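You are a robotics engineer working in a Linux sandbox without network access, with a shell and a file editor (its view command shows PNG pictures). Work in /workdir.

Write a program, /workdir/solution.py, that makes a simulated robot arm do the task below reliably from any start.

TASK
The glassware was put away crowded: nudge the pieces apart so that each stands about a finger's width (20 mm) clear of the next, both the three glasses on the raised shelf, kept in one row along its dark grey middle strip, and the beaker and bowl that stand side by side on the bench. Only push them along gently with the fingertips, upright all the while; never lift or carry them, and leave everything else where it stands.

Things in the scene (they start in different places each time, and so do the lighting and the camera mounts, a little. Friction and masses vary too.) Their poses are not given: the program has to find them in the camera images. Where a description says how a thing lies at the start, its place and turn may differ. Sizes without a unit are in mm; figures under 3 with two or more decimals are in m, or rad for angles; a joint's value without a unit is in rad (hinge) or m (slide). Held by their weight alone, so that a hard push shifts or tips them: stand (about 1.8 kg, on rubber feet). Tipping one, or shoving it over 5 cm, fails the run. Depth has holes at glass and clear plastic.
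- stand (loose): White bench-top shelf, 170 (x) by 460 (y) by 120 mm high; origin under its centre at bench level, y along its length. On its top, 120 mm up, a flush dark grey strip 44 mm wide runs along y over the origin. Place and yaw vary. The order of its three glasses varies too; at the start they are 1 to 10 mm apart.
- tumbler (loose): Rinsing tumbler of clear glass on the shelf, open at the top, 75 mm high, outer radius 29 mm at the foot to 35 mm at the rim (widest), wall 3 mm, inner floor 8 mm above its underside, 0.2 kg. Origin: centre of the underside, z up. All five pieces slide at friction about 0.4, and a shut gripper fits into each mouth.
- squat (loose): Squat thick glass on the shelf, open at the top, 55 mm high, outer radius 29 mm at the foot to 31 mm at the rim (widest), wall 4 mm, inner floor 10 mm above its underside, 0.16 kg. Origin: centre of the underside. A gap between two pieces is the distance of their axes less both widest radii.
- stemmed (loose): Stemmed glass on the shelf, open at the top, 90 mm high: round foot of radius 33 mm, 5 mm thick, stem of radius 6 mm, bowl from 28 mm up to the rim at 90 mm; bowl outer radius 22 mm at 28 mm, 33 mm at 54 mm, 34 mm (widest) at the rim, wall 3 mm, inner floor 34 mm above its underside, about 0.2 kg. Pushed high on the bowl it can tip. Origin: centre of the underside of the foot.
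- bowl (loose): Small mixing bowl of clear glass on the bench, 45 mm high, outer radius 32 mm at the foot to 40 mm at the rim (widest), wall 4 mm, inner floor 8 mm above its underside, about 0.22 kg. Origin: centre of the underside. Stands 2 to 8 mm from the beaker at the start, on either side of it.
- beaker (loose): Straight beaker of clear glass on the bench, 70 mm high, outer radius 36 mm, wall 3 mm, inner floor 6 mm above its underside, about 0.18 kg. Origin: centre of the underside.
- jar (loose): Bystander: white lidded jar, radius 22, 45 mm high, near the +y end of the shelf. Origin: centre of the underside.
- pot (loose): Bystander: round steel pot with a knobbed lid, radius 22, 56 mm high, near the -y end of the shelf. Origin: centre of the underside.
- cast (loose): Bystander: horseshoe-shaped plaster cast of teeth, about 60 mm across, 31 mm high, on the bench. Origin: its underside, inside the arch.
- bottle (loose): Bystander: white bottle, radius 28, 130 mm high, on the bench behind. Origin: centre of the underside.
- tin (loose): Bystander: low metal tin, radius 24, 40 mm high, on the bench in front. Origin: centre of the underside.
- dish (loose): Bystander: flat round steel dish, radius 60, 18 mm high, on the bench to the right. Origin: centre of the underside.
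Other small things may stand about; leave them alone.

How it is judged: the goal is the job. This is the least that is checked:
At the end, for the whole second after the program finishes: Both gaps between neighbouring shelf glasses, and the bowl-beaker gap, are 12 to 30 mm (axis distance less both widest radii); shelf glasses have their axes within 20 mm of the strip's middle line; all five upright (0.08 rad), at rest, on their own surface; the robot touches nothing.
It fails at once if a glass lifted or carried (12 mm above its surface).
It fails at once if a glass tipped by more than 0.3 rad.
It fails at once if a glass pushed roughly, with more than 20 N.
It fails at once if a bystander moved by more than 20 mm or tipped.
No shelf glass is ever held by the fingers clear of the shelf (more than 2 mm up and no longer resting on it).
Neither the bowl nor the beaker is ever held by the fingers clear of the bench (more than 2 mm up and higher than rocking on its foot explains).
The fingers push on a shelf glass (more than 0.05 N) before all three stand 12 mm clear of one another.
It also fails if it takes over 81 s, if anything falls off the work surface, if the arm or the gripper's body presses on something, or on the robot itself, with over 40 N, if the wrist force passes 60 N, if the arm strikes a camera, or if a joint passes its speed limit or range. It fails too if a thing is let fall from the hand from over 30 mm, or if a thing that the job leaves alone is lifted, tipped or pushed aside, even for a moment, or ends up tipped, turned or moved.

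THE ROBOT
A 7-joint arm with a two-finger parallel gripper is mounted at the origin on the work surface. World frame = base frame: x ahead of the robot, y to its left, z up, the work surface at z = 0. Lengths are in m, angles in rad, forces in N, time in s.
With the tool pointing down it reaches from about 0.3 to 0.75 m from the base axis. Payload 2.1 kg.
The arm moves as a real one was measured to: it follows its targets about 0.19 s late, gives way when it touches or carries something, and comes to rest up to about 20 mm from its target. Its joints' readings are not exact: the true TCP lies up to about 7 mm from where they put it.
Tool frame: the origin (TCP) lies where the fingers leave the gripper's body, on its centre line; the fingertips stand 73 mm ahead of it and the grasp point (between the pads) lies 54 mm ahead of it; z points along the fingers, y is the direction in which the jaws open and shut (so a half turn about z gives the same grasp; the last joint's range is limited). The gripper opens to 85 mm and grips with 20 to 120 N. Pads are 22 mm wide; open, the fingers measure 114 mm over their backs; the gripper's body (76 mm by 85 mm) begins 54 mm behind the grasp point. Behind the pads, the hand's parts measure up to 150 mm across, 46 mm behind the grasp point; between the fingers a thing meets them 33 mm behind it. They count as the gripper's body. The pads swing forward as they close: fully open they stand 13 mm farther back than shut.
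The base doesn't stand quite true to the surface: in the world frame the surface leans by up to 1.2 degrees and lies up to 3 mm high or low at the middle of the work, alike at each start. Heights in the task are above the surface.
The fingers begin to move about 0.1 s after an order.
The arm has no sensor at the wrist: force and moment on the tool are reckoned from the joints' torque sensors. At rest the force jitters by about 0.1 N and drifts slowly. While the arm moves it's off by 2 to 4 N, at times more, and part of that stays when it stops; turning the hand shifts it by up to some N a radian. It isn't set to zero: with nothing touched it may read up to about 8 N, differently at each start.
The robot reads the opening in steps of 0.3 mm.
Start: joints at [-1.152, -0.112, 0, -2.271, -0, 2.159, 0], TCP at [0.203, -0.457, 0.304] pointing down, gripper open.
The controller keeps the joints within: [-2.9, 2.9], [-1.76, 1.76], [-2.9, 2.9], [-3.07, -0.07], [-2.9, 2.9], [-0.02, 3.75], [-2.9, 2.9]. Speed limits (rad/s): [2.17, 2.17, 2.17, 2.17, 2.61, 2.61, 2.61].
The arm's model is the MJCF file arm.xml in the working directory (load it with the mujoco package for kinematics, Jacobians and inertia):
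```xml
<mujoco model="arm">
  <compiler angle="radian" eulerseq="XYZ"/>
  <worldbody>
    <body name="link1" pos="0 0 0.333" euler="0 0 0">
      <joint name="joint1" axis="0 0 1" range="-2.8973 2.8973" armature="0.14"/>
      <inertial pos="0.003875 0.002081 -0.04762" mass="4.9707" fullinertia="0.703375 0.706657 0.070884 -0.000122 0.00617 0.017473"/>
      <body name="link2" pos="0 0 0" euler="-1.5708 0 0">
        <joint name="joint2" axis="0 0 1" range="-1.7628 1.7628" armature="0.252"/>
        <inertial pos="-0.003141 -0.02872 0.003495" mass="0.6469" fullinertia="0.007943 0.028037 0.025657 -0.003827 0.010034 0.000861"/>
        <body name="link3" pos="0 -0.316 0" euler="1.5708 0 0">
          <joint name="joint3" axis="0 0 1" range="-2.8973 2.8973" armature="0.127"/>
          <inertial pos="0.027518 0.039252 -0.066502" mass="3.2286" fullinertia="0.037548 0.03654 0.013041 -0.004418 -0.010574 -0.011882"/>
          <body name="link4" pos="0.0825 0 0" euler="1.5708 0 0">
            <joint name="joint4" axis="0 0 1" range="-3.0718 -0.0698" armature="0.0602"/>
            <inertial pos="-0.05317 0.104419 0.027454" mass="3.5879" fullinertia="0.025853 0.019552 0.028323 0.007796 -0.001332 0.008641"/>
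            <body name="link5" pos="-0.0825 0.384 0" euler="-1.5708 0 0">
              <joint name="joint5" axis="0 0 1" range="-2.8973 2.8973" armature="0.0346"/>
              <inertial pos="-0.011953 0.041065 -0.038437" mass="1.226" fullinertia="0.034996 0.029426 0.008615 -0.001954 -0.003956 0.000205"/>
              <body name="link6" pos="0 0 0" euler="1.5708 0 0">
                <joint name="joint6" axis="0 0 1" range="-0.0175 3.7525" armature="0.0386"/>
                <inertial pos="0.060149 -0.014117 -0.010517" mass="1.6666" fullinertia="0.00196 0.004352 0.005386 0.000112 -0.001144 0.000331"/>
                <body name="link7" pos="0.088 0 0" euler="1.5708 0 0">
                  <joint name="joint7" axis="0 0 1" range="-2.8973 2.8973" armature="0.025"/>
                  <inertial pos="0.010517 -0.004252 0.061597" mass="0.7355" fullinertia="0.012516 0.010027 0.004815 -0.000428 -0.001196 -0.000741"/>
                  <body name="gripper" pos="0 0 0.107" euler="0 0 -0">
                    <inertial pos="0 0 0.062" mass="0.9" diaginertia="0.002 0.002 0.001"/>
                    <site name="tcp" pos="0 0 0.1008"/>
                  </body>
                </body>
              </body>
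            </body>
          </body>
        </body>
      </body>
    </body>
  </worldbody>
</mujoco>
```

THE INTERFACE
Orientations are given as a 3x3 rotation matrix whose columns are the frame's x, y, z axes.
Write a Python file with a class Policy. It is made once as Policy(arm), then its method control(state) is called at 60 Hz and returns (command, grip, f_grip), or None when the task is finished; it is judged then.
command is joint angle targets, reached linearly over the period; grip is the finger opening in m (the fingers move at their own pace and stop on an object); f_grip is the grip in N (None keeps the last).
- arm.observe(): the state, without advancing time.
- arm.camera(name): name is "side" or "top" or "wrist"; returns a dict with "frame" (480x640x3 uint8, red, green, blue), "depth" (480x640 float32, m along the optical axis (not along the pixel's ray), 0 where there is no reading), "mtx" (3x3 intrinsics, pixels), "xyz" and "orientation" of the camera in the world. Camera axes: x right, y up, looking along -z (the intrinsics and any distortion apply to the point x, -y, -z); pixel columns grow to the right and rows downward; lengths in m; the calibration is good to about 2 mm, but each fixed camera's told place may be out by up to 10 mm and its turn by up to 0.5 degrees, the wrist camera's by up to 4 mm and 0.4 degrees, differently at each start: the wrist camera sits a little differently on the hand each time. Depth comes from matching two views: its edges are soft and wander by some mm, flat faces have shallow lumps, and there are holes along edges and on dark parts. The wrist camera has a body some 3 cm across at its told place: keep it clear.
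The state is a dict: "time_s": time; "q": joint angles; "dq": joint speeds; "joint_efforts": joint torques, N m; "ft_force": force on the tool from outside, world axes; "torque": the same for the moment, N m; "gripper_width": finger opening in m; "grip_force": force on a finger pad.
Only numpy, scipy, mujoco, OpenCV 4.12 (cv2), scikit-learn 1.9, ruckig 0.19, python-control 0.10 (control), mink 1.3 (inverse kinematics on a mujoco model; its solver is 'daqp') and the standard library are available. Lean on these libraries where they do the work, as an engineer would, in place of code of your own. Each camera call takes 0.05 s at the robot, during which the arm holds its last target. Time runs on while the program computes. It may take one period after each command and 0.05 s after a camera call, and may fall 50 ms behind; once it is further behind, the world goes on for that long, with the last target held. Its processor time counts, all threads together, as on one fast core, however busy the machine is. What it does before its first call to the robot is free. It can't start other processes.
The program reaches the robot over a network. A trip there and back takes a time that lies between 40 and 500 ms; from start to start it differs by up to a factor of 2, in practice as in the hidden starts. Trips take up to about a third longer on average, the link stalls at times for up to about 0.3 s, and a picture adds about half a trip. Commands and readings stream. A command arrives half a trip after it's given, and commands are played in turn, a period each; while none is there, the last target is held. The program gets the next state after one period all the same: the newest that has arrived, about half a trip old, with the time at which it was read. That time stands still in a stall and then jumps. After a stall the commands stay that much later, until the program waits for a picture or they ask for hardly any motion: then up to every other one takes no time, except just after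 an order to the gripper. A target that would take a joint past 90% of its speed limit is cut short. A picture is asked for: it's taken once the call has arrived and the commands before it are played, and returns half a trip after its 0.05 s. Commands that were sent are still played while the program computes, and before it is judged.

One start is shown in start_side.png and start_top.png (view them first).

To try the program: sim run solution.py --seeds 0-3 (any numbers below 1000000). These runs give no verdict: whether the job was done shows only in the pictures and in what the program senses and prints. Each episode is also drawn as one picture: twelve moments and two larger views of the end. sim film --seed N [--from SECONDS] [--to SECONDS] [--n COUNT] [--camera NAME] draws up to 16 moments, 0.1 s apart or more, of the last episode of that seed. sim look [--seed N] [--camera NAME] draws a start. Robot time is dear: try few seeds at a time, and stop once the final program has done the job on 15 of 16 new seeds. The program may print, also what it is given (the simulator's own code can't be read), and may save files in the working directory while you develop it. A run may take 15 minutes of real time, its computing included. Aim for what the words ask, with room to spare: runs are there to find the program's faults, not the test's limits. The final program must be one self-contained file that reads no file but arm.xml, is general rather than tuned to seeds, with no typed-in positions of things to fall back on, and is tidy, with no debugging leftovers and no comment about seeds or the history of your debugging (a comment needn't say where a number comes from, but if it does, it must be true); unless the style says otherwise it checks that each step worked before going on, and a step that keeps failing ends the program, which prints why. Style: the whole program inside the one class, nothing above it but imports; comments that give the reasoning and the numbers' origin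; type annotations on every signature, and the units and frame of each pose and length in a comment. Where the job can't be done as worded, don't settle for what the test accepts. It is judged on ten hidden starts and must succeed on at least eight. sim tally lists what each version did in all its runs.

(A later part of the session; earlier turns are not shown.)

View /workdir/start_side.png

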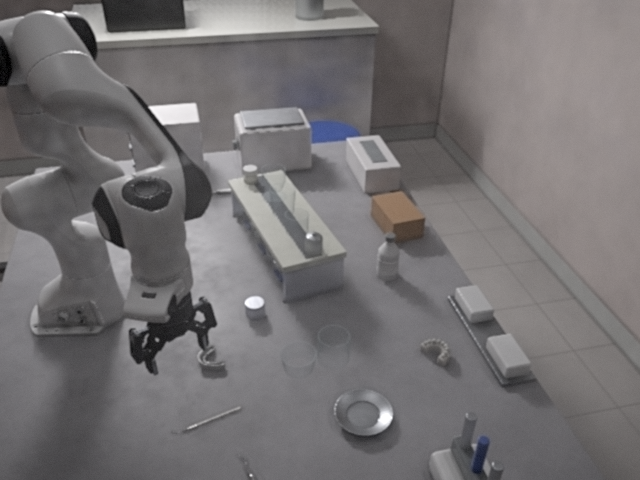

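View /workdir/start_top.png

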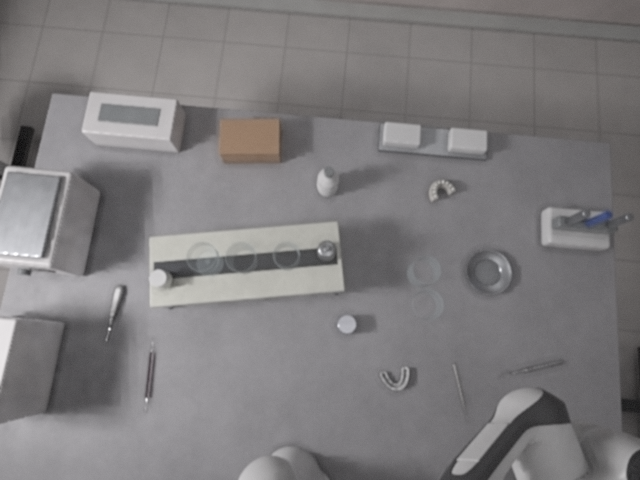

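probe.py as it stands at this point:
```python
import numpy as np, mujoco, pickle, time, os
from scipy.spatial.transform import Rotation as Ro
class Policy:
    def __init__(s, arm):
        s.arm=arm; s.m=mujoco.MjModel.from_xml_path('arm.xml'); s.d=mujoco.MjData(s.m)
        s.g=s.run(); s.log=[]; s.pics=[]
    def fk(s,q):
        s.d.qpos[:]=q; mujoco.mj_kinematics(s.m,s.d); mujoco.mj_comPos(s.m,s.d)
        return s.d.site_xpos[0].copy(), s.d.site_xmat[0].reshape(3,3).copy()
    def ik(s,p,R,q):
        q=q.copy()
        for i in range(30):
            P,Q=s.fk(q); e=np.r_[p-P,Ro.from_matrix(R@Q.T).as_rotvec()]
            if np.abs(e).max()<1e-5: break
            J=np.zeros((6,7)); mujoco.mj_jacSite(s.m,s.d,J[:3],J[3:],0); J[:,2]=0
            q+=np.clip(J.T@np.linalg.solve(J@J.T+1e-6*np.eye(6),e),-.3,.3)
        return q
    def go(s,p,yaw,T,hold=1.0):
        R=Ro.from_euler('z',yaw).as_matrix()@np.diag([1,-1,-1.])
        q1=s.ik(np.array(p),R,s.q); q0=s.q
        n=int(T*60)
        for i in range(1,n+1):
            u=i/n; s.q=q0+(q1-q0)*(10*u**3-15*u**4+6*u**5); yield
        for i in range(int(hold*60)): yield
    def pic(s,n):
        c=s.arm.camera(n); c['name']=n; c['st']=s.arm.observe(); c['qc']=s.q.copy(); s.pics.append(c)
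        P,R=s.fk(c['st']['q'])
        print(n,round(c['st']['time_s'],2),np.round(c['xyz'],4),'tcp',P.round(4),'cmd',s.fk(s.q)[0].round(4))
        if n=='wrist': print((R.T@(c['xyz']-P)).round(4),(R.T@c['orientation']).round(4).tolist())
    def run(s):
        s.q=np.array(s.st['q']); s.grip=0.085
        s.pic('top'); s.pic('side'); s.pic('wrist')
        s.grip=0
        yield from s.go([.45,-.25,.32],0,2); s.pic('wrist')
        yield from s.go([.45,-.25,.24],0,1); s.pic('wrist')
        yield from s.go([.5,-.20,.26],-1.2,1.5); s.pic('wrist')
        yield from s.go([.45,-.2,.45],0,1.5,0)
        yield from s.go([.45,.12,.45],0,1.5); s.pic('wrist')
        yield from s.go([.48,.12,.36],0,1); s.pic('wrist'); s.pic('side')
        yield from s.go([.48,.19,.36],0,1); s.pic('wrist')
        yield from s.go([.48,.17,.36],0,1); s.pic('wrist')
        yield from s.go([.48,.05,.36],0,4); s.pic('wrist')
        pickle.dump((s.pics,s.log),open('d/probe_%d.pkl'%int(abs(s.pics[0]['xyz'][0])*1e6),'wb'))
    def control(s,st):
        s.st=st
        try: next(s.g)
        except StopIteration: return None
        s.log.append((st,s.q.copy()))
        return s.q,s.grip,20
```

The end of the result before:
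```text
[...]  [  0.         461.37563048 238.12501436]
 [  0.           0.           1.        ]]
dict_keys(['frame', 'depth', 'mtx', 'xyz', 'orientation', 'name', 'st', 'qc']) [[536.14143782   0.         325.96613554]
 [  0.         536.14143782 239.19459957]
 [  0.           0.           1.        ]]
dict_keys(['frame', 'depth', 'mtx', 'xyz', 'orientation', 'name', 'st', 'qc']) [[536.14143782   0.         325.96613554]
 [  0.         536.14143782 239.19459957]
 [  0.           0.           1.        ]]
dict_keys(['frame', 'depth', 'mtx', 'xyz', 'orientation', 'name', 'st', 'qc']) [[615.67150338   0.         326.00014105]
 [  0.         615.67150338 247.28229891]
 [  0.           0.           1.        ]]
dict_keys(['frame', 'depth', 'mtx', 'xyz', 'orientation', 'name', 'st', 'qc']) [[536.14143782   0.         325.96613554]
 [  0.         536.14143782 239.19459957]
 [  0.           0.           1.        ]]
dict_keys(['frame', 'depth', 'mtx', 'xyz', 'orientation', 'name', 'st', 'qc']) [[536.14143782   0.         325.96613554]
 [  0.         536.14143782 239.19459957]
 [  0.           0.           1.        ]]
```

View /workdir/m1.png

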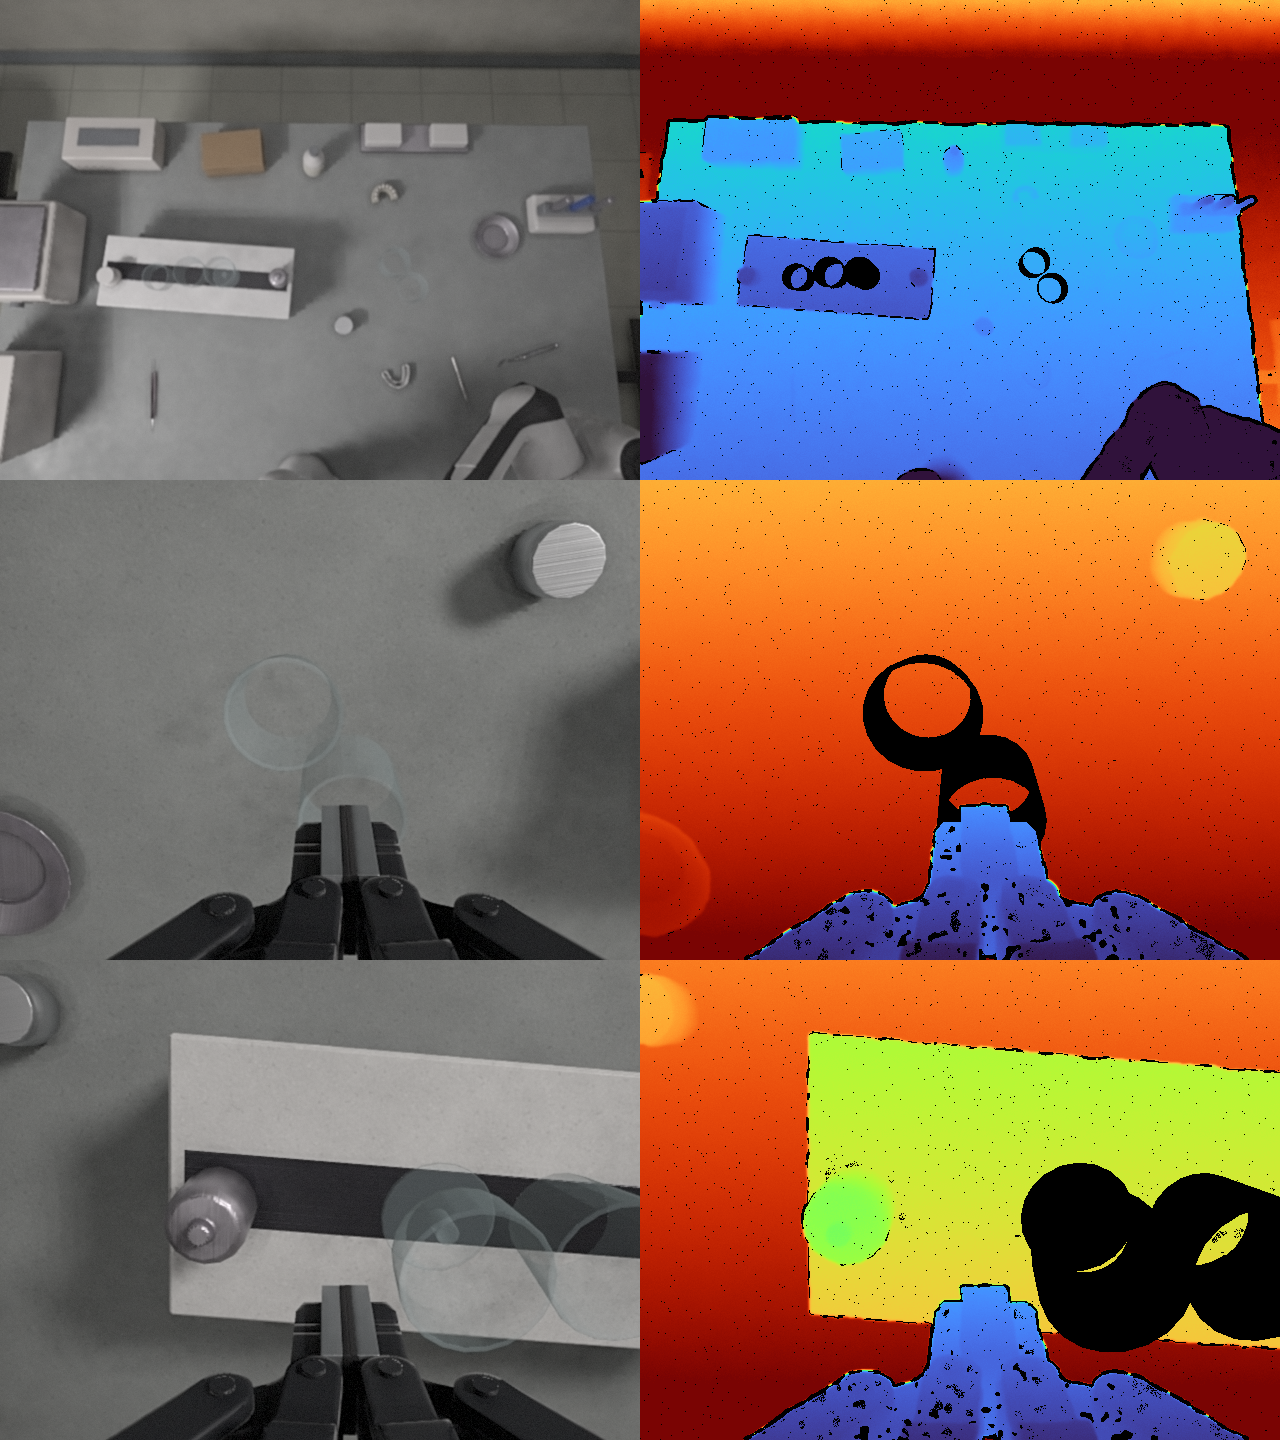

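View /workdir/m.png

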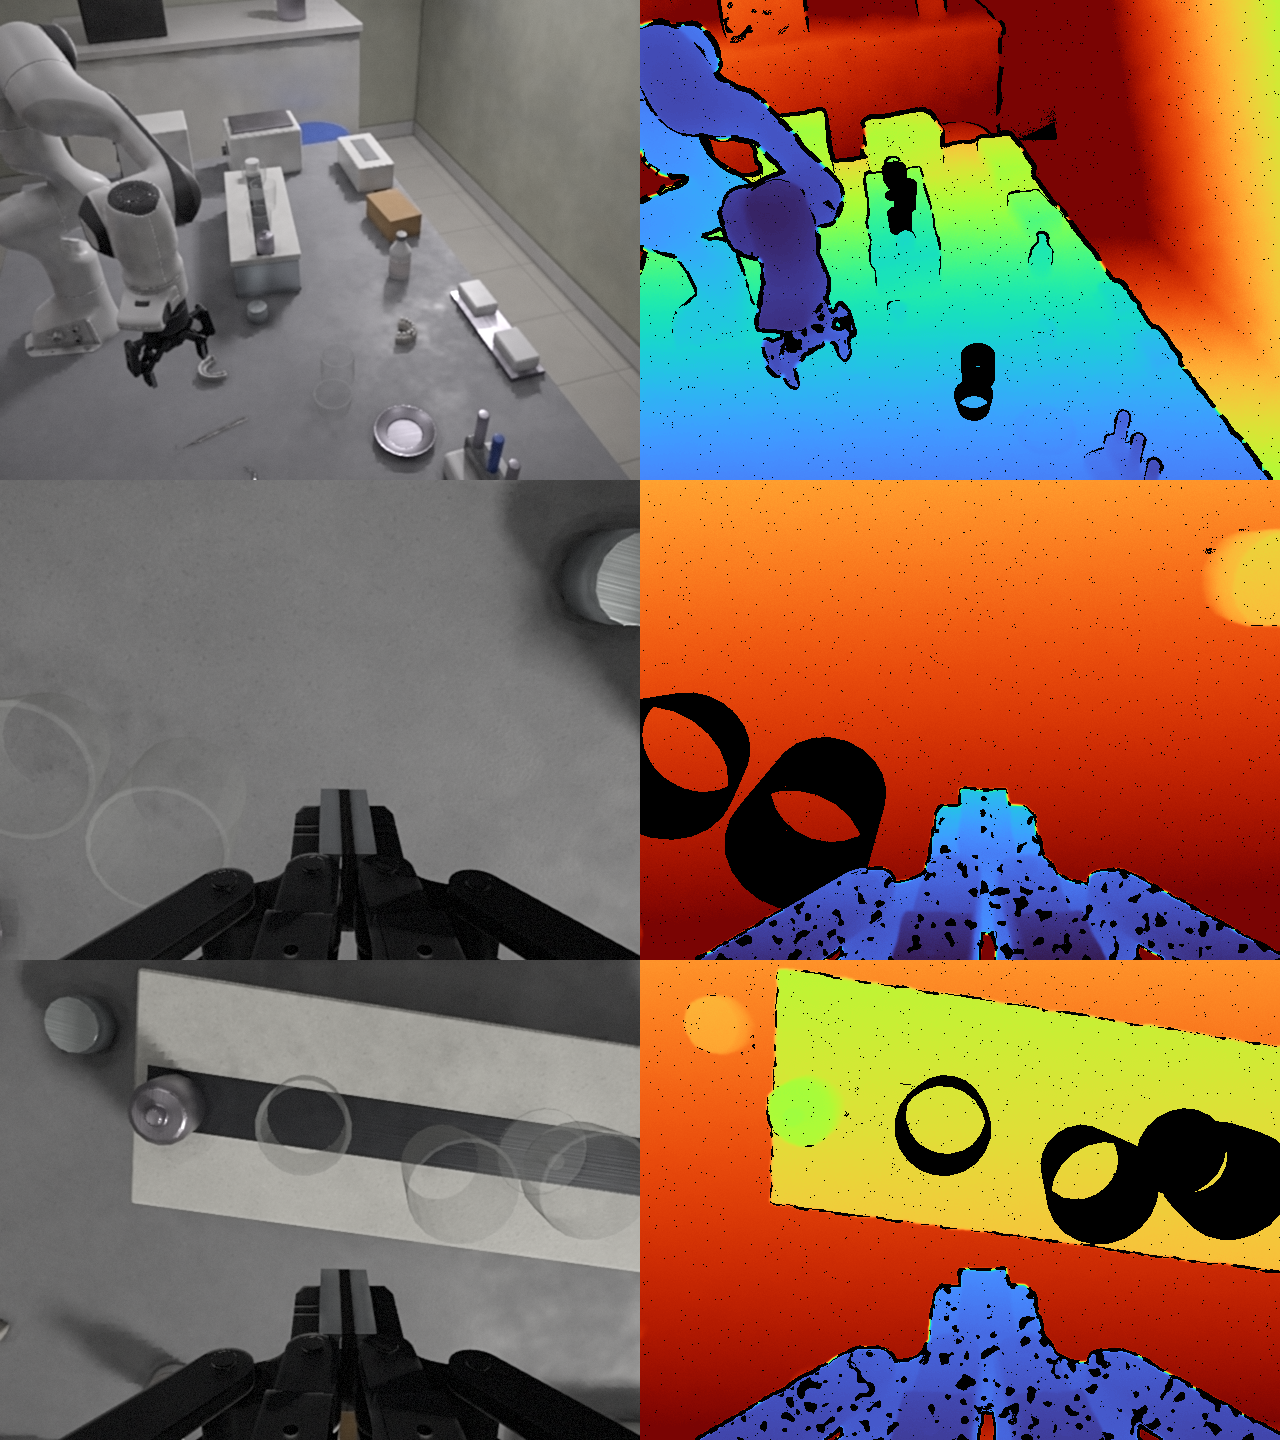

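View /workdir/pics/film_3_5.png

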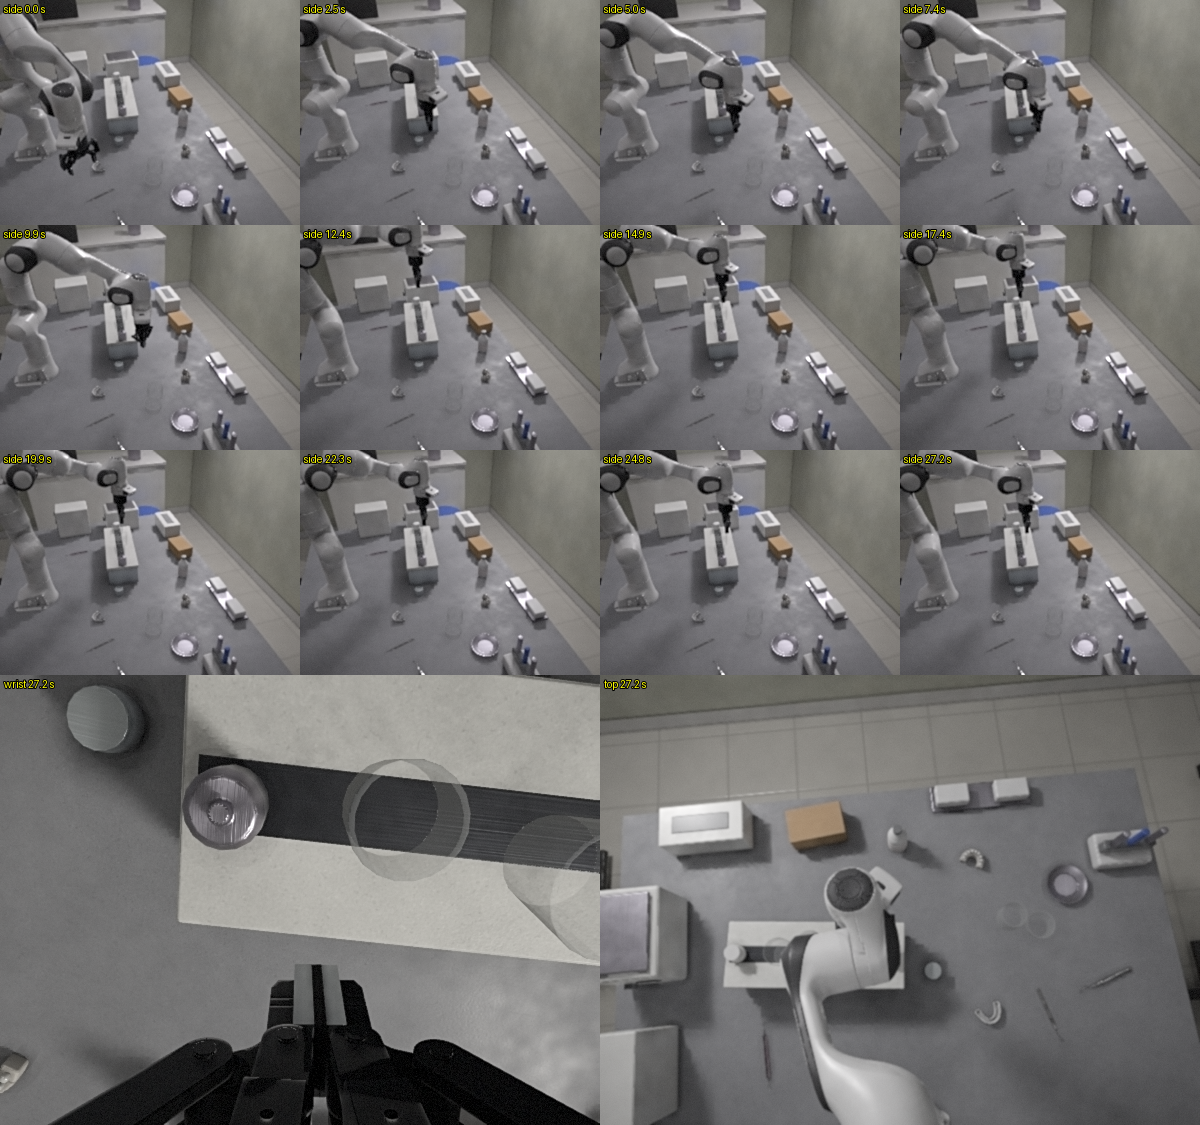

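```bash
cd /workdir; cat > a.py <<'E'
import pickle,numpy as np,cv2
from probe import Policy
p=Policy(None)
P,L=pickle.load(open('d/probe_349133.pkl','rb'))
np.set_printoptions(precision=1,suppress=True,linewidth=170)
for c in P[3:]:
    print((c['qc']-c['st']['q'])*1e3, c['st']['joint_efforts'], c['st']['ft_force'],c['st']['gripper_width'])
for st,qc in L[-560::10]:
    print(round(st['time_s'],2),(qc-st['q'])*1e3,np.array(st['dq'])*1e3,st['ft_force'])
try:
    import matplotlib; print('mpl')
except Exception as e: print(e)
ims=[]
for f in ['339109','349133','374589']:
    P,L=pickle.load(open(f'd/probe_{f}.pkl','rb'))
    c=P[6]; d=c['depth']; K=c['mtx']; v,u=np.nonzero((d>0)&(d<.2)); z=d[v,u]
    X=np.c_[(u-K[0,2])/K[0,0]*z,-(v-K[1,2])/K[1,1]*z,-z]@c['orientation'].T+c['xyz']
    T,R=p.fk(c['st']['q']); X=(X-T)@R*1e3
    im=np.full((500,1200,3),255,np.uint8)
    for k in range(-60,100,10):
        for o in (300,900): cv2.line(im,(o+k*5,0),(o+k*5,500),(200,200,200) if k else (0,0,255))
        cv2.line(im,(0,50+k*5),(1200,50+k*5),(200,200,200)); cv2.putText(im,str(k),(0,50+k*5),0,.4,(0,0,0))
    for a,o in((0,300),(1,900)):
        uu=(o+X[:,a]*5).astype(int);vv=(50+X[:,2]*5).astype(int);ok=(uu>=0)&(uu<1200)&(vv>=0)&(vv<500); im[vv[ok],uu[ok]]=0
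    ims.append(im)
cv2.imwrite('m.png',np.vstack(ims))
E
python a.py
```

View /workdir/m.png

```text
[  2.5   3.4  -4.2  24.1   0.  -32.9 -14.7] [  2.5 -27.7   1.9  23.8   3.2   0.8   0.6] [-1.3 -6.9 -1.7] 0.0
[  2.5 -19.2  -4.2 -15.9  -0.   19.2 -14.6] [  2.1 -30.8   2.   19.5   2.3   1.3   0.1] [ 1.2 -6.8 -2.1] 0.0
[  6.5   2.4  -4.2  22.8  -0.  -33.2  23.1] [  1.8 -31.    1.4  22.6   1.    1.2   0.1] [ 0.5 -2.7  0. ] 0.0
[  5.2 -28.6  -5.  -15.6   0.  -14.5  20.9] [  1.2 -24.5   0.2  25.1   3.2   3.1   1.5] [-1.4 -6.1 -0.7] 0.0
[ -4.2 -21.2   0.4 -14.6  -0.   17.6   5.3] [  0.5 -27.5   0.3  25.6   2.9   5.    1.4] [-2.8 -6.6  1.1] 0.0
[ -4.2 -21.2   0.4 -14.6   0.   17.6   5.3] [  0.4 -27.5   0.3  25.6   2.8   5.    1.4] [-2.9 -6.4  1.2] 0.0
[ 3.3  3.   0.  13.6 -0.   5.1 23.2] [  1.2 -29.2   0.7  27.5   3.    4.3   1.2] [-1.  -4.9 -2.8] 0.0
[ -5.1 -18.1   0.2  -9.8   0.    7.5 -13.3] [  1.8 -28.4   1.7  24.1   2.8   3.3   0.2] [ 1.4 -6.6  0.4] 0.0
[ -7.1 -33.8   0.2 -26.3  -0.   12.9 -17.7] [  0.7 -27.9   0.5  24.7   2.9   3.5   0.4] [-1.  -5.6 -1.8] 0.0
15.09 [ -4.2 -21.2   0.4 -14.6  -0.   17.6   5.3] [-0.2 -0.3  0.3 -0.6  0.8 -0.8  1.1] [-2.6 -6.5  1.3]
15.26 [ -4.2 -21.2   0.4 -14.6   0.   17.6   5.3] [-0.3 -0.3 -0.8  0.5 -0.  -0.   0.7] [-3.  -6.5  1.4]
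15.43 [ -4.2 -21.2   0.4 -14.6   0.   17.6   5.3] [-0.3  1.3  0.2  0.8 -1.6  0.1  0.8] [-2.6 -6.6  1.1]
16.16 [  1.8 -18.2   0.4 -11.4   0.   17.3  11.3] [-0.2  0.4 -0.1  0.4  0.3 -0.1  0.1] [-2.9 -6.5  1.1]
16.32 [26.8 -6.   0.4  2.   0.  16.2 36.3] [ 0.2 -1.  -0.1  0.9  0.   0.7  0.5] [-2.7 -6.6  0.9]
16.49 [65.6 13.1  0.4 22.8  0.  13.6 75.4] [13.5  0.2 -1.4  0.6 -0.3 10.9 -0.1] [-1.7 -7.4  0.7]
16.66 [ 89.   31.3   0.4  42.7   0.    8.9 103.6] [168.3   0.7   0.8   0.1  -0.2  25.  154.5] [-2.3 -5.7  0.1]
16.82 [71.  37.8  0.4 49.1  0.   5.4 87.4] [272.4  55.5   0.5  69.2   0.2   3.8 260.1] [-3.4 -6.5  0.5]
16.99 [32.  26.   0.2 35.7  0.   5.1 50.3] [215.2  95.3   2.9 100.3   0.1   0.3 203.6] [-0.5 -4.9 -0.7]
17.16 [ 7.3 11.4  0.  21.6  0.   5.1 27. ] [78.6 69.6  0.  62.6  0.1 -1.6 72.5] [ 0.1 -4.7 -0.1]
17.32 [ 3.3  4.1  0.  15.2 -0.   5.1 23.2] [ 1.8 20.7  3.3 17.4 -0.6 -0.3  0.7] [-0.7 -4.1 -1.6]
17.49 [ 3.3  2.9  0.  13.9 -0.   5.1 23.2] [ 0.2  0.4  2.7  3.8  0.6 -1.5 -0.2] [-1.2 -4.4 -2.1]
17.66 [ 3.3  2.9  0.  13.6  0.   5.1 23.2] [-0.4 -0.4  0.1  1.3  0.7 -0.5 -0.4] [-1.1 -4.4 -2.4]
17.82 [ 3.3  2.9  0.  13.6 -0.   5.1 23.2] [-0.8 -0.5 -0.5 -0.4  0.3 -1.5  1.5] [-1.4 -4.5 -2.6]
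17.99 [ 3.3  2.9  0.  13.6 -0.   5.1 23.2] [-0.3 -0.9 -0.3  0.7 -0.1 -1.1  0.4] [-0.5 -4.3 -3. ]
18.45 [ 1.6  2.   0.  12.5  0.   5.2 21.6] [-0.1  0.  -0.1 -0.5  0.9 -0.5 -1.4] [-1.2 -4.7 -2.6]
18.62 [-5.3 -2.   0.   8.1 -0.   5.7 14.6] [ 0.2  0.8  0.2 -0.2 -0.6  0.4  0.2] [-1.2 -4.6 -2.4]
18.78 [-16.1  -8.2   0.    1.2   0.    6.4   3.8] [-0.3 -0.7 -0.5 -0.8  0.6 -1.  -0.4] [-1.2 -4.8 -2.5]
18.95 [-25.  -14.2   0.2  -5.4  -0.    7.   -6.5] [-29.5   0.3   0.1   0.   -0.2  -0.4  -1.4] [-1.1 -4.3 -0.5]
19.12 [-22.3 -17.5   0.2  -9.1  -0.    7.4 -12.3] [-66.9   0.1   0.    0.   -0.3  -0.2  -0. ] [-1.2 -4.9 -1.1]
19.28 [-12.5 -18.1   0.2  -9.8  -0.    7.5 -13.3] [-54.1  -0.6  -0.4   1.2   0.7  -0.3  -1. ] [ 0.1 -5.  -1. ]
19.45 [ -6.1 -18.1   0.2  -9.8   0.    7.5 -13.3] [-20.9  -0.9   0.1  -0.1   0.4  -1.   -0.8] [ 0.8 -6.3  0.3]
19.62 [ -5.1 -18.1   0.2  -9.8  -0.    7.5 -13.3] [-0.6  0.6 -0.3 -0.2 -0.5 -0.5 -1. ] [ 0.9 -6.4  0.3]
19.78 [ -5.1 -18.1   0.2  -9.8  -0.    7.5 -13.3] [-0.2  0.3 -0.7 -0.  -0.4  0.9  1. ] [ 1.5 -6.7  0.5]
19.95 [ -5.1 -18.1   0.2  -9.8  -0.    7.5 -13.3] [ 0.  -0.3  0.5 -0.3  0.1 -0.5  0.8] [ 1.4 -6.9  0.5]
20.12 [ -5.1 -18.1   0.2  -9.8   0.    7.5 -13.3] [0.3 0.2 1.1 0.5 0.3 0.3 0.1] [ 1.1 -6.4  0.5]
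20.28 [ -5.1 -18.1   0.2  -9.8  -0.    7.5 -13.3] [ 0.8 -0.3  0.2  0.2 -1.2 -0.6 -0.6] [ 1.  -6.7  0.6]
20.74 [ -5.3 -18.2   0.2  -9.8  -0.    7.5 -13.5] [ 0.4  0.6 -0.2  0.6  0.4  0.1 -0.7] [ 1.3 -6.9  0.7]
20.91 [ -6.5 -18.6   0.2 -10.3   0.    7.5 -14.7] [ 0.3  0.  -0.3 -0.6  0.4 -0.1  0. ] [ 1.  -6.9  0.8]
21.07 [ -9.2 -19.5   0.2 -11.3  -0.    7.5 -17.5] [-0.2  0.3  0.1 -0.3  0.4  1.2 -0.4] [ 1.2 -7.   0.5]
21.24 [-13.8 -21.1   0.2 -13.   -0.    7.7 -22.3] [-5.5 -0.8  0.7  0.1  0.3  0.7 -0.8] [ 1.8 -6.8  1.3]
21.41 [-18.8 -23.6   0.2 -15.6  -0.    7.8 -28.9] [-20.8   0.9   0.3   0.7   0.1   0.6 -13.5] [ 0.5 -4.6  0.8]
21.57 [-23.6 -26.8   0.2 -19.    0.    8.  -34.2] [-35.    0.8   0.    0.8   0.3  -0.3 -35. ] [-0.5 -5.1 -0.6]
21.74 [-28.2 -30.7   0.2 -23.3  -0.    8.3 -38.9] [-49.3   0.3   0.4   0.1   0.3  -0.6 -49.4] [-1.1 -4.5 -1.8]
21.91 [-32.6 -35.4   0.2 -28.3  -0.    8.6 -43.3] [-63.1   0.4  -0.6   0.1   1.1  -0.6 -64.5] [-1.7 -3.5 -1. ]
22.07 [-36.6 -40.7   0.2 -33.9  -0.    9.  -47.2] [-75.6   0.7   0.7  -0.9  -0.6  -0.1 -76.8] [-0.6 -4.8  0.2]
22.24 [-39.8 -45.8   0.2 -38.9  -0.    9.4 -50.3] [-88.7 -11.4  -0.8 -17.5  -1.1  -0.1 -88.5] [-0.2 -2.7 -1.7]
22.41 [-42.1 -48.5   0.2 -41.3  -0.    9.8 -52.6] [-98.3 -27.4  -0.1 -30.7  -0.8  -0.7 -98.5] [ 0.1 -4.8 -0.1]
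22.57 [-43.5 -49.3   0.2 -42.2   0.   10.2 -54. ] [-106.   -36.    -0.1  -37.5    0.3   -0.8 -104.9] [-1.3 -5.3 -1.1]
22.74 [-43.9 -49.2   0.2 -42.4  -0.   10.6 -54.4] [-109.5  -38.3   -0.8  -39.5    0.3   -0.7 -109.7] [-0.6 -3.7 -1.1]
22.91 [-43.3 -48.9   0.2 -42.2  -0.   11.  -53.8] [-111.   -38.7    0.7  -41.     0.6   -1.5 -111. ] [-1.1 -6.4  0.4]
23.07 [-41.6 -48.3   0.2 -41.6   0.   11.4 -52.2] [-109.4  -37.    -0.9  -38.3    0.4   -0.4 -108.3] [-1.6 -5.8 -1.9]
23.24 [-39.1 -47.4   0.2 -40.6  -0.   11.8 -49.6] [-104.6  -35.6    0.4  -38.     0.6   -0.5 -105.1] [ 0.1 -4.9  0.1]
23.41 [-35.7 -46.1   0.2 -39.3  -0.   12.1 -46.3] [-97.1 -33.7   0.4 -36.1   0.    1.7 -96.4] [-0.7 -4.9  0.1]
23.57 [-31.7 -44.5   0.2 -37.6  -0.   12.3 -42.3] [-86.8 -31.2   0.4 -32.4  -0.6  -0.1 -86.3] [-0.7 -5.  -0.9]
23.74 [-27.2 -42.7   0.2 -35.7   0.   12.5 -37.9] [-74.9 -25.9  -0.3 -29.    0.5  -0.4 -74.7] [-1.2 -6.2 -0.6]
23.91 [-22.5 -40.8   0.2 -33.7   0.   12.7 -33.2] [-61.1 -22.8   0.5 -26.1  -0.4  -0.1 -60.4] [-0.1 -5.  -0. ]
24.07 [-17.9 -38.8   0.2 -31.6   0.   12.8 -28.6] [-46.6 -18.1  -0.4 -18.9  -0.   -0.3 -47.1] [-1.5 -6.8 -1.1]
24.24 [-13.7 -37.    0.2 -29.8  -0.   12.8 -24.4] [-32.8 -13.9  -0.1 -12.4   0.5   0.3 -32.5] [-1.  -6.1 -1. ]
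24.41 [-10.2 -35.5   0.2 -28.2   0.   12.9 -20.9] [-19.9  -8.3   0.3  -9.4  -0.6  -0.1 -19.7] [-1.7 -4.3 -1.4]
24.57 [ -8.  -34.5   0.2 -27.    0.   12.9 -18.7] [-9.3 -5.6 -0.2 -5.  -0.1  0.6 -9.6] [-1.8 -4.7 -1.9]
24.74 [ -7.1 -34.    0.2 -26.5   0.   12.9 -17.8] [-2.  -1.8  0.4 -1.3 -0.5  0.6 -2.4] [-1.2 -5.3 -1.6]
24.91 [ -7.1 -33.8   0.2 -26.3  -0.   12.9 -17.8] [-0.2 -1.   0.3 -0.5 -0.   0.3 -1. ] [-0.8 -5.4 -2.1]
25.07 [ -7.1 -33.8   0.2 -26.3  -0.   12.9 -17.7] [ 1.  -0.5 -0.1 -1.   0.1 -0.9 -0.1] [-0.7 -5.4 -2. ]
25.24 [ -7.1 -33.8   0.2 -26.3  -0.   12.9 -17.7] [ 0.6  0.1 -0.2  0.2  0.5 -0.3  0. ] [-0.8 -5.5 -2.2]
25.41 [ -7.1 -33.8   0.2 -26.3  -0.   12.9 -17.7] [ 0.1 -0.6  0.2 -0.2  0.  -0.5  0.5] [-0.7 -5.3 -1.9]
mpl
```

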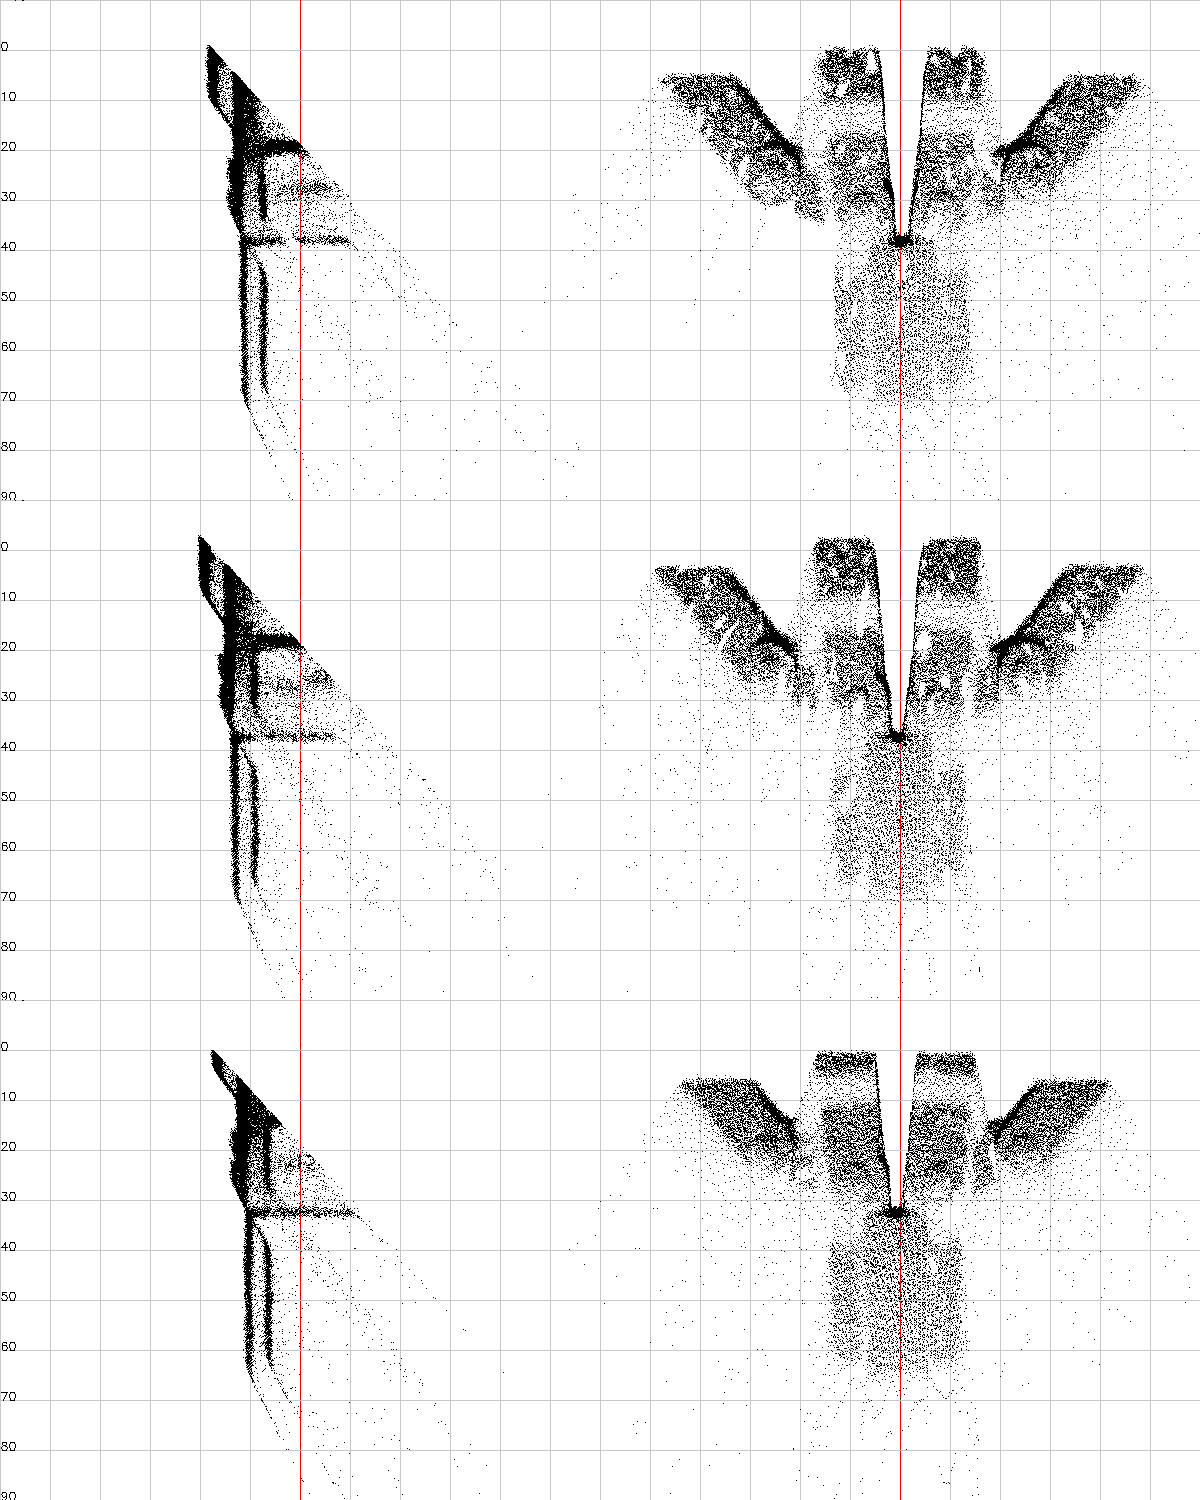

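```bash
cd /workdir; python - <<'E'
s=open('probe.py').read()
a=s.index("        s.pic('top')"); b=s.index("    def control")
s=s[:a]+'''        s.pic('top'); s.grip=0
        rng=np.random.default_rng(0)
        for p,yaw,T,k in (([.48,-.27,.30],0,18,1),([.45,.1,.45],1.2,18,1),([.62,.1,.42],-.8,18,1),([.5,0,.45],0,8,4)):
            yield from s.go(p,yaw,2.2,.5); s.pic('wrist')
            q0=s.q.copy(); w=rng.uniform(.6,2.2,(2,7))*k; ph=rng.uniform(0,6,(2,7)); A=np.array([.04,.035,.04,.04,.07,.07,.08])
            for i in range(T*60):
                t=i/60; s.q=q0+min(1,t,T-t)*A*np.sin(w*t+ph).sum(0); yield
        pickle.dump((s.pics,s.log),open('d/id.pkl','wb'))
'''+s[b:]
open('probe2.py','w').write(s)
E
sim run probe2.py --seeds 1 | grep -v '^    \['
cat > id.py <<'E'
import pickle,numpy as np,mujoco
import matplotlib; matplotlib.use('Agg'); import matplotlib.pyplot as plt
P,L=pickle.load(open('d/id.pkl','rb'))
t=np.array([l[0]['time_s'] for l in L]);q=np.array([l[0]['q'] for l in L]);qc=np.array([l[1] for l in L])
f,a=plt.subplots(8,1,figsize=(16,14)); a[7].plot(t-np.arange(len(t))/60)
for j in range(7): a[j].plot(qc[200:1200,j]);a[j].plot(q[200:1200,j])
plt.tight_layout();plt.savefig('m.png',dpi=80)
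E
python id.py
```

View /workdir/m.png

```text
seed 1: ran (75.63 s, 0.08 s of it while the program computed)
  peaks (forces smoothed over 0.04 s; joint_speed as a share of its limit): {'wrist_N': 8.22, 'joint_speed': 0.62}
  printed:
    top 0.21 [ 0.3372 -0.0193  1.2345] tcp [ 0.2033 -0.4568  0.3006] cmd [ 0.2033 -0.4568  0.3006]
    wrist 3.2 [ 0.3959 -0.2712  0.3638] tcp [ 0.4777 -0.2678  0.2944] cmd [ 0.48 -0.27  0.3 ]
    wrist 24.19 [0.431  0.0247 0.5139] tcp [0.4577 0.1023 0.4447] cmd [0.45 0.1  0.45]
    wrist 45.18 [0.5562 0.1554 0.484 ] tcp [0.6171 0.1017 0.4137] cmd [0.62 0.1  0.42]
    wrist 66.17 [ 4.250e-01 -4.000e-04  5.176e-01] tcp [0.505  0.0034 0.4462] cmd [ 0.5  -0.    0.45]
seed 1 drawn, picture: /workdir/pics/film_4_1.png
1 run
```

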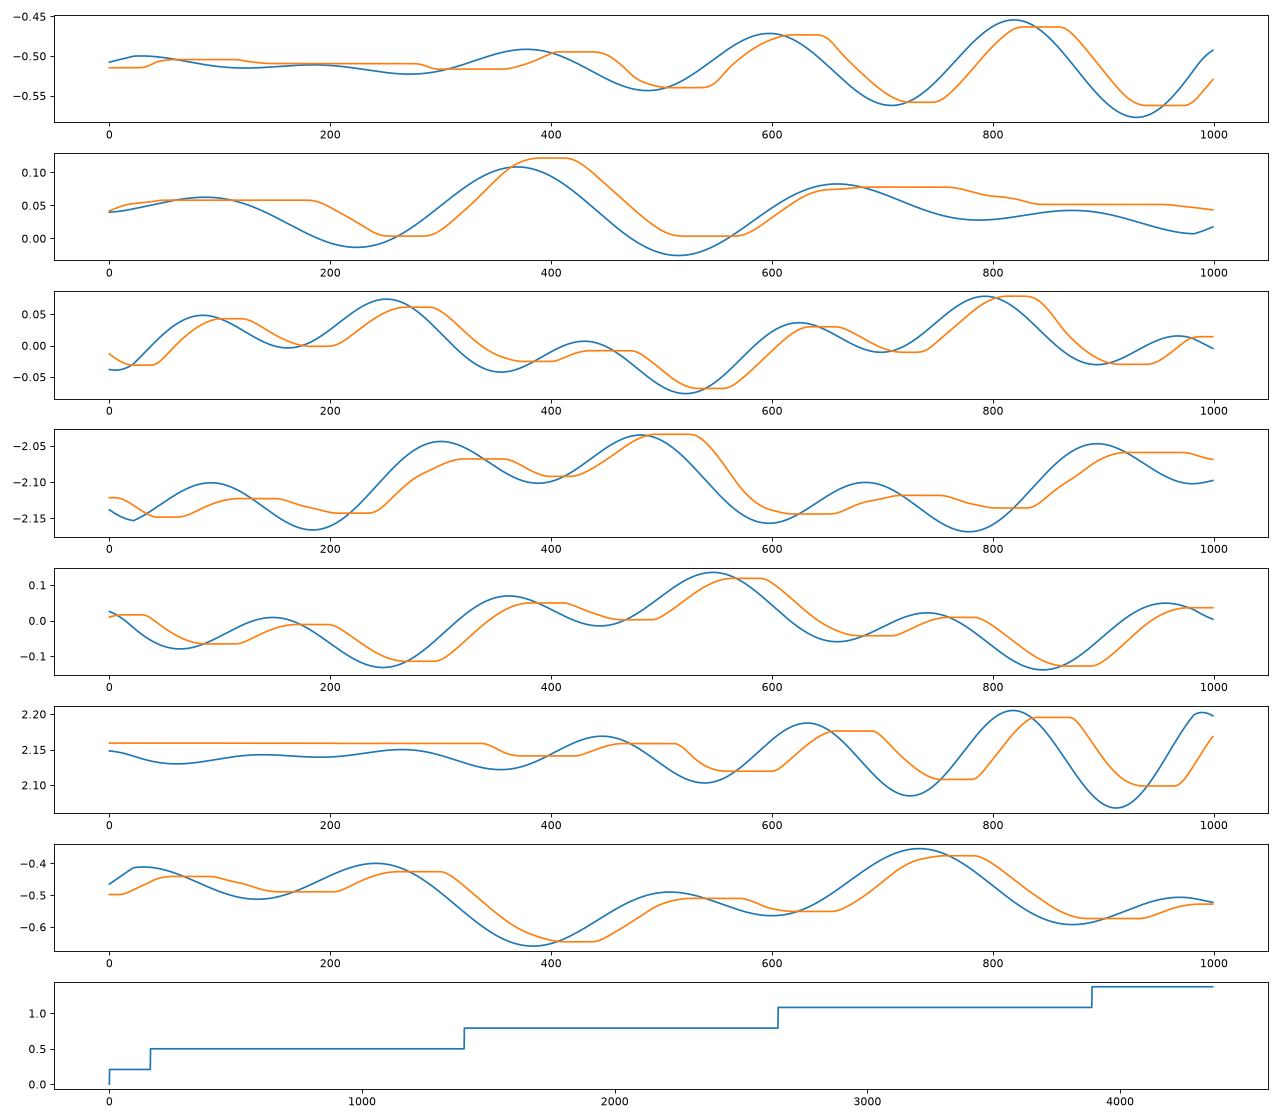

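```bash
cd /workdir; cat > id.py <<'E'
import pickle,numpy as np,mujoco
from scipy.signal import savgol_filter as sg
np.set_printoptions(precision=3,suppress=True,linewidth=170)
P,L=pickle.load(open('d/id.pkl','rb'))
m=mujoco.MjModel.from_xml_path('arm.xml');d=mujoco.MjData(m)
t=np.array([l[0]['time_s'] for l in L]);q=np.array([l[0]['q'] for l in L]);qc=np.array([l[1] for l in L])
v=sg(q,5,2,1,1/60,axis=0);a=sg(q,7,3,2,1/60,axis=0)
good=np.convolve(np.abs(np.diff(t,prepend=0)-1/60)>.005,np.ones(41),'same')==0
for back in (0,.1008):
  Js=[];Ma=[];G=[]
  for i in range(len(t)):
    d.qpos[:]=q[i];d.qvel[:]=0;mujoco.mj_forward(m,d);g=d.qfrc_bias.copy();d.qvel[:]=v[i];mujoco.mj_forward(m,d);J=np.zeros((6,7));mujoco.mj_jac(m,d,J[:3],J[3:],d.site_xpos[0]-back*d.site_xmat[0].reshape(3,3)[:,2],8);Js.append(J)
    r=np.zeros(7);mujoco.mj_mulM(m,d,r,a[i]);Ma.append(r+d.qfrc_bias-g);G.append(g)
  Js=np.array(Js);Ma=np.array(Ma);G=np.array(G);A1=np.einsum('nki,nkj->nij',Js[:,:3],Js[:,:3]);A2=np.einsum('nki,nkj->nij',Js[:,3:],Js[:,3:])
  best=None
  for dl in range(6,18):
    e=np.roll(qc,dl,0)-q; mv=lambda A,x:np.einsum('nij,nj->ni',A,x)[...,None]; dg=lambda x:x[:,:,None]*np.eye(7)
    X=np.concatenate([mv(A2,e),-mv(A1,v),-mv(A2,v),-Ma[...,None],dg(e),-dg(v),-dg(np.sign(v)),-dg(np.ones_like(v)),-dg(np.sign(v)*np.abs(G))[:,:,[1,3]],-dg(G)[:,:,[1,3]]],2);y=-400*mv(A1,e)[...,0]
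    ok=(np.abs(v)>.008)&good[:,None]; x=np.linalg.lstsq(X[ok],y[ok],rcond=None)[0]; r=(X@x-y); print(back,dl,r[ok].std().round(4),x[:4])
    if best is None or r[ok].std()<best[0]: best=(r[ok].std(),x,r,ok)
  _,x,r,ok=best;print(x[4:32].reshape(4,7),x[32:],[r[ok[:,j],j].std().round(3) for j in range(7)])
import matplotlib; matplotlib.use('Agg'); import matplotlib.pyplot as plt
f,A=plt.subplots(7,2,figsize=(16,14))
for j in range(7): A[j,0].plot(v[ok[:,j],j],r[ok[:,j],j],'.',ms=2);A[j,0].set_xlim(-.3,.3);A[j,1].plot(t[ok[:,j]],r[ok[:,j],j],'.',ms=2)
plt.tight_layout();plt.savefig('m.png',dpi=80)
E
python id.py
```

View /workdir/m.png

```text
0 6 1.1838 [-18.355  57.718  -5.23    1.5  ]
0 7 1.0548 [-16.845  56.563  -4.653   1.511]
0 8 0.9263 [-14.871  54.955  -3.982   1.513]
0 9 0.799 [-12.316  52.906  -3.209   1.505]
0 10 0.6732 [-9.059 50.466 -2.335  1.483]
0 11 0.5496 [-5.021 47.748 -1.378  1.438]
0 12 0.4301 [-0.271 44.937 -0.39   1.362]
0 13 0.32 [ 4.915 42.255  0.544  1.244]
0 14 0.2321 [10.28  39.834  1.363  1.079]
0 15 0.1977 [13.283 38.221  1.689  0.862]
0 16 0.2265 [10.817 37.197  1.211  0.625]
0 17 0.2671 [ 6.538 34.991  0.618  0.428]
[[31.931 34.452 42.655 12.353 49.471 28.137  5.838]
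 [ 1.906  5.889  3.248  3.511  5.067  2.229  0.352]
 [ 0.641  0.499  0.495  2.367  0.909  0.966  0.323]
 [-0.038 -1.315  0.011 -3.031  0.153  0.003  0.079]] [ 0.014 -0.068  0.021  0.173] [np.float64(0.28), np.float64(0.113), np.float64(0.267), np.float64(0.212), np.float64(0.224), np.float64(0.135), np.float64(0.036)]
0.1008 6 1.0022 [-14.692  52.043  -3.986   1.609]
0.1008 7 0.8815 [-13.159  51.136  -3.484   1.615]
0.1008 8 0.7608 [-11.206  49.778  -2.899   1.611]
0.1008 9 0.6406 [-8.733 47.998 -2.226  1.595]
0.1008 10 0.5211 [-5.644 45.884 -1.469  1.563]
0.1008 11 0.4029 [-1.899 43.612 -0.652  1.506]
0.1008 12 0.2879 [ 2.397 41.454  0.171  1.414]
0.1008 13 0.1814 [ 6.998 39.67   0.927  1.278]
0.1008 14 0.0999 [11.771 38.273  1.585  1.098]
0.1008 15 0.103 [14.293 37.493  1.795  0.874]
0.1008 16 0.1615 [12.15  36.859  1.328  0.642]
0.1008 17 0.2084 [ 8.787 34.948  0.795  0.451]
[[39.269 31.944 48.752 20.719 22.208 22.34   6.671]
 [ 4.609  7.334  5.206  4.642  2.382  1.957  0.709]
 [ 0.766  0.563  0.689  0.899  0.462  0.677  0.318]
 [-0.042 -1.42  -0.004 -2.234  0.086  0.09   0.072]] [ 0.017 -0.     0.021  0.14 ] [np.float64(0.127), np.float64(0.11), np.float64(0.125), np.float64(0.113), np.float64(0.075), np.float64(0.061), np.float64(0.057)]
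```

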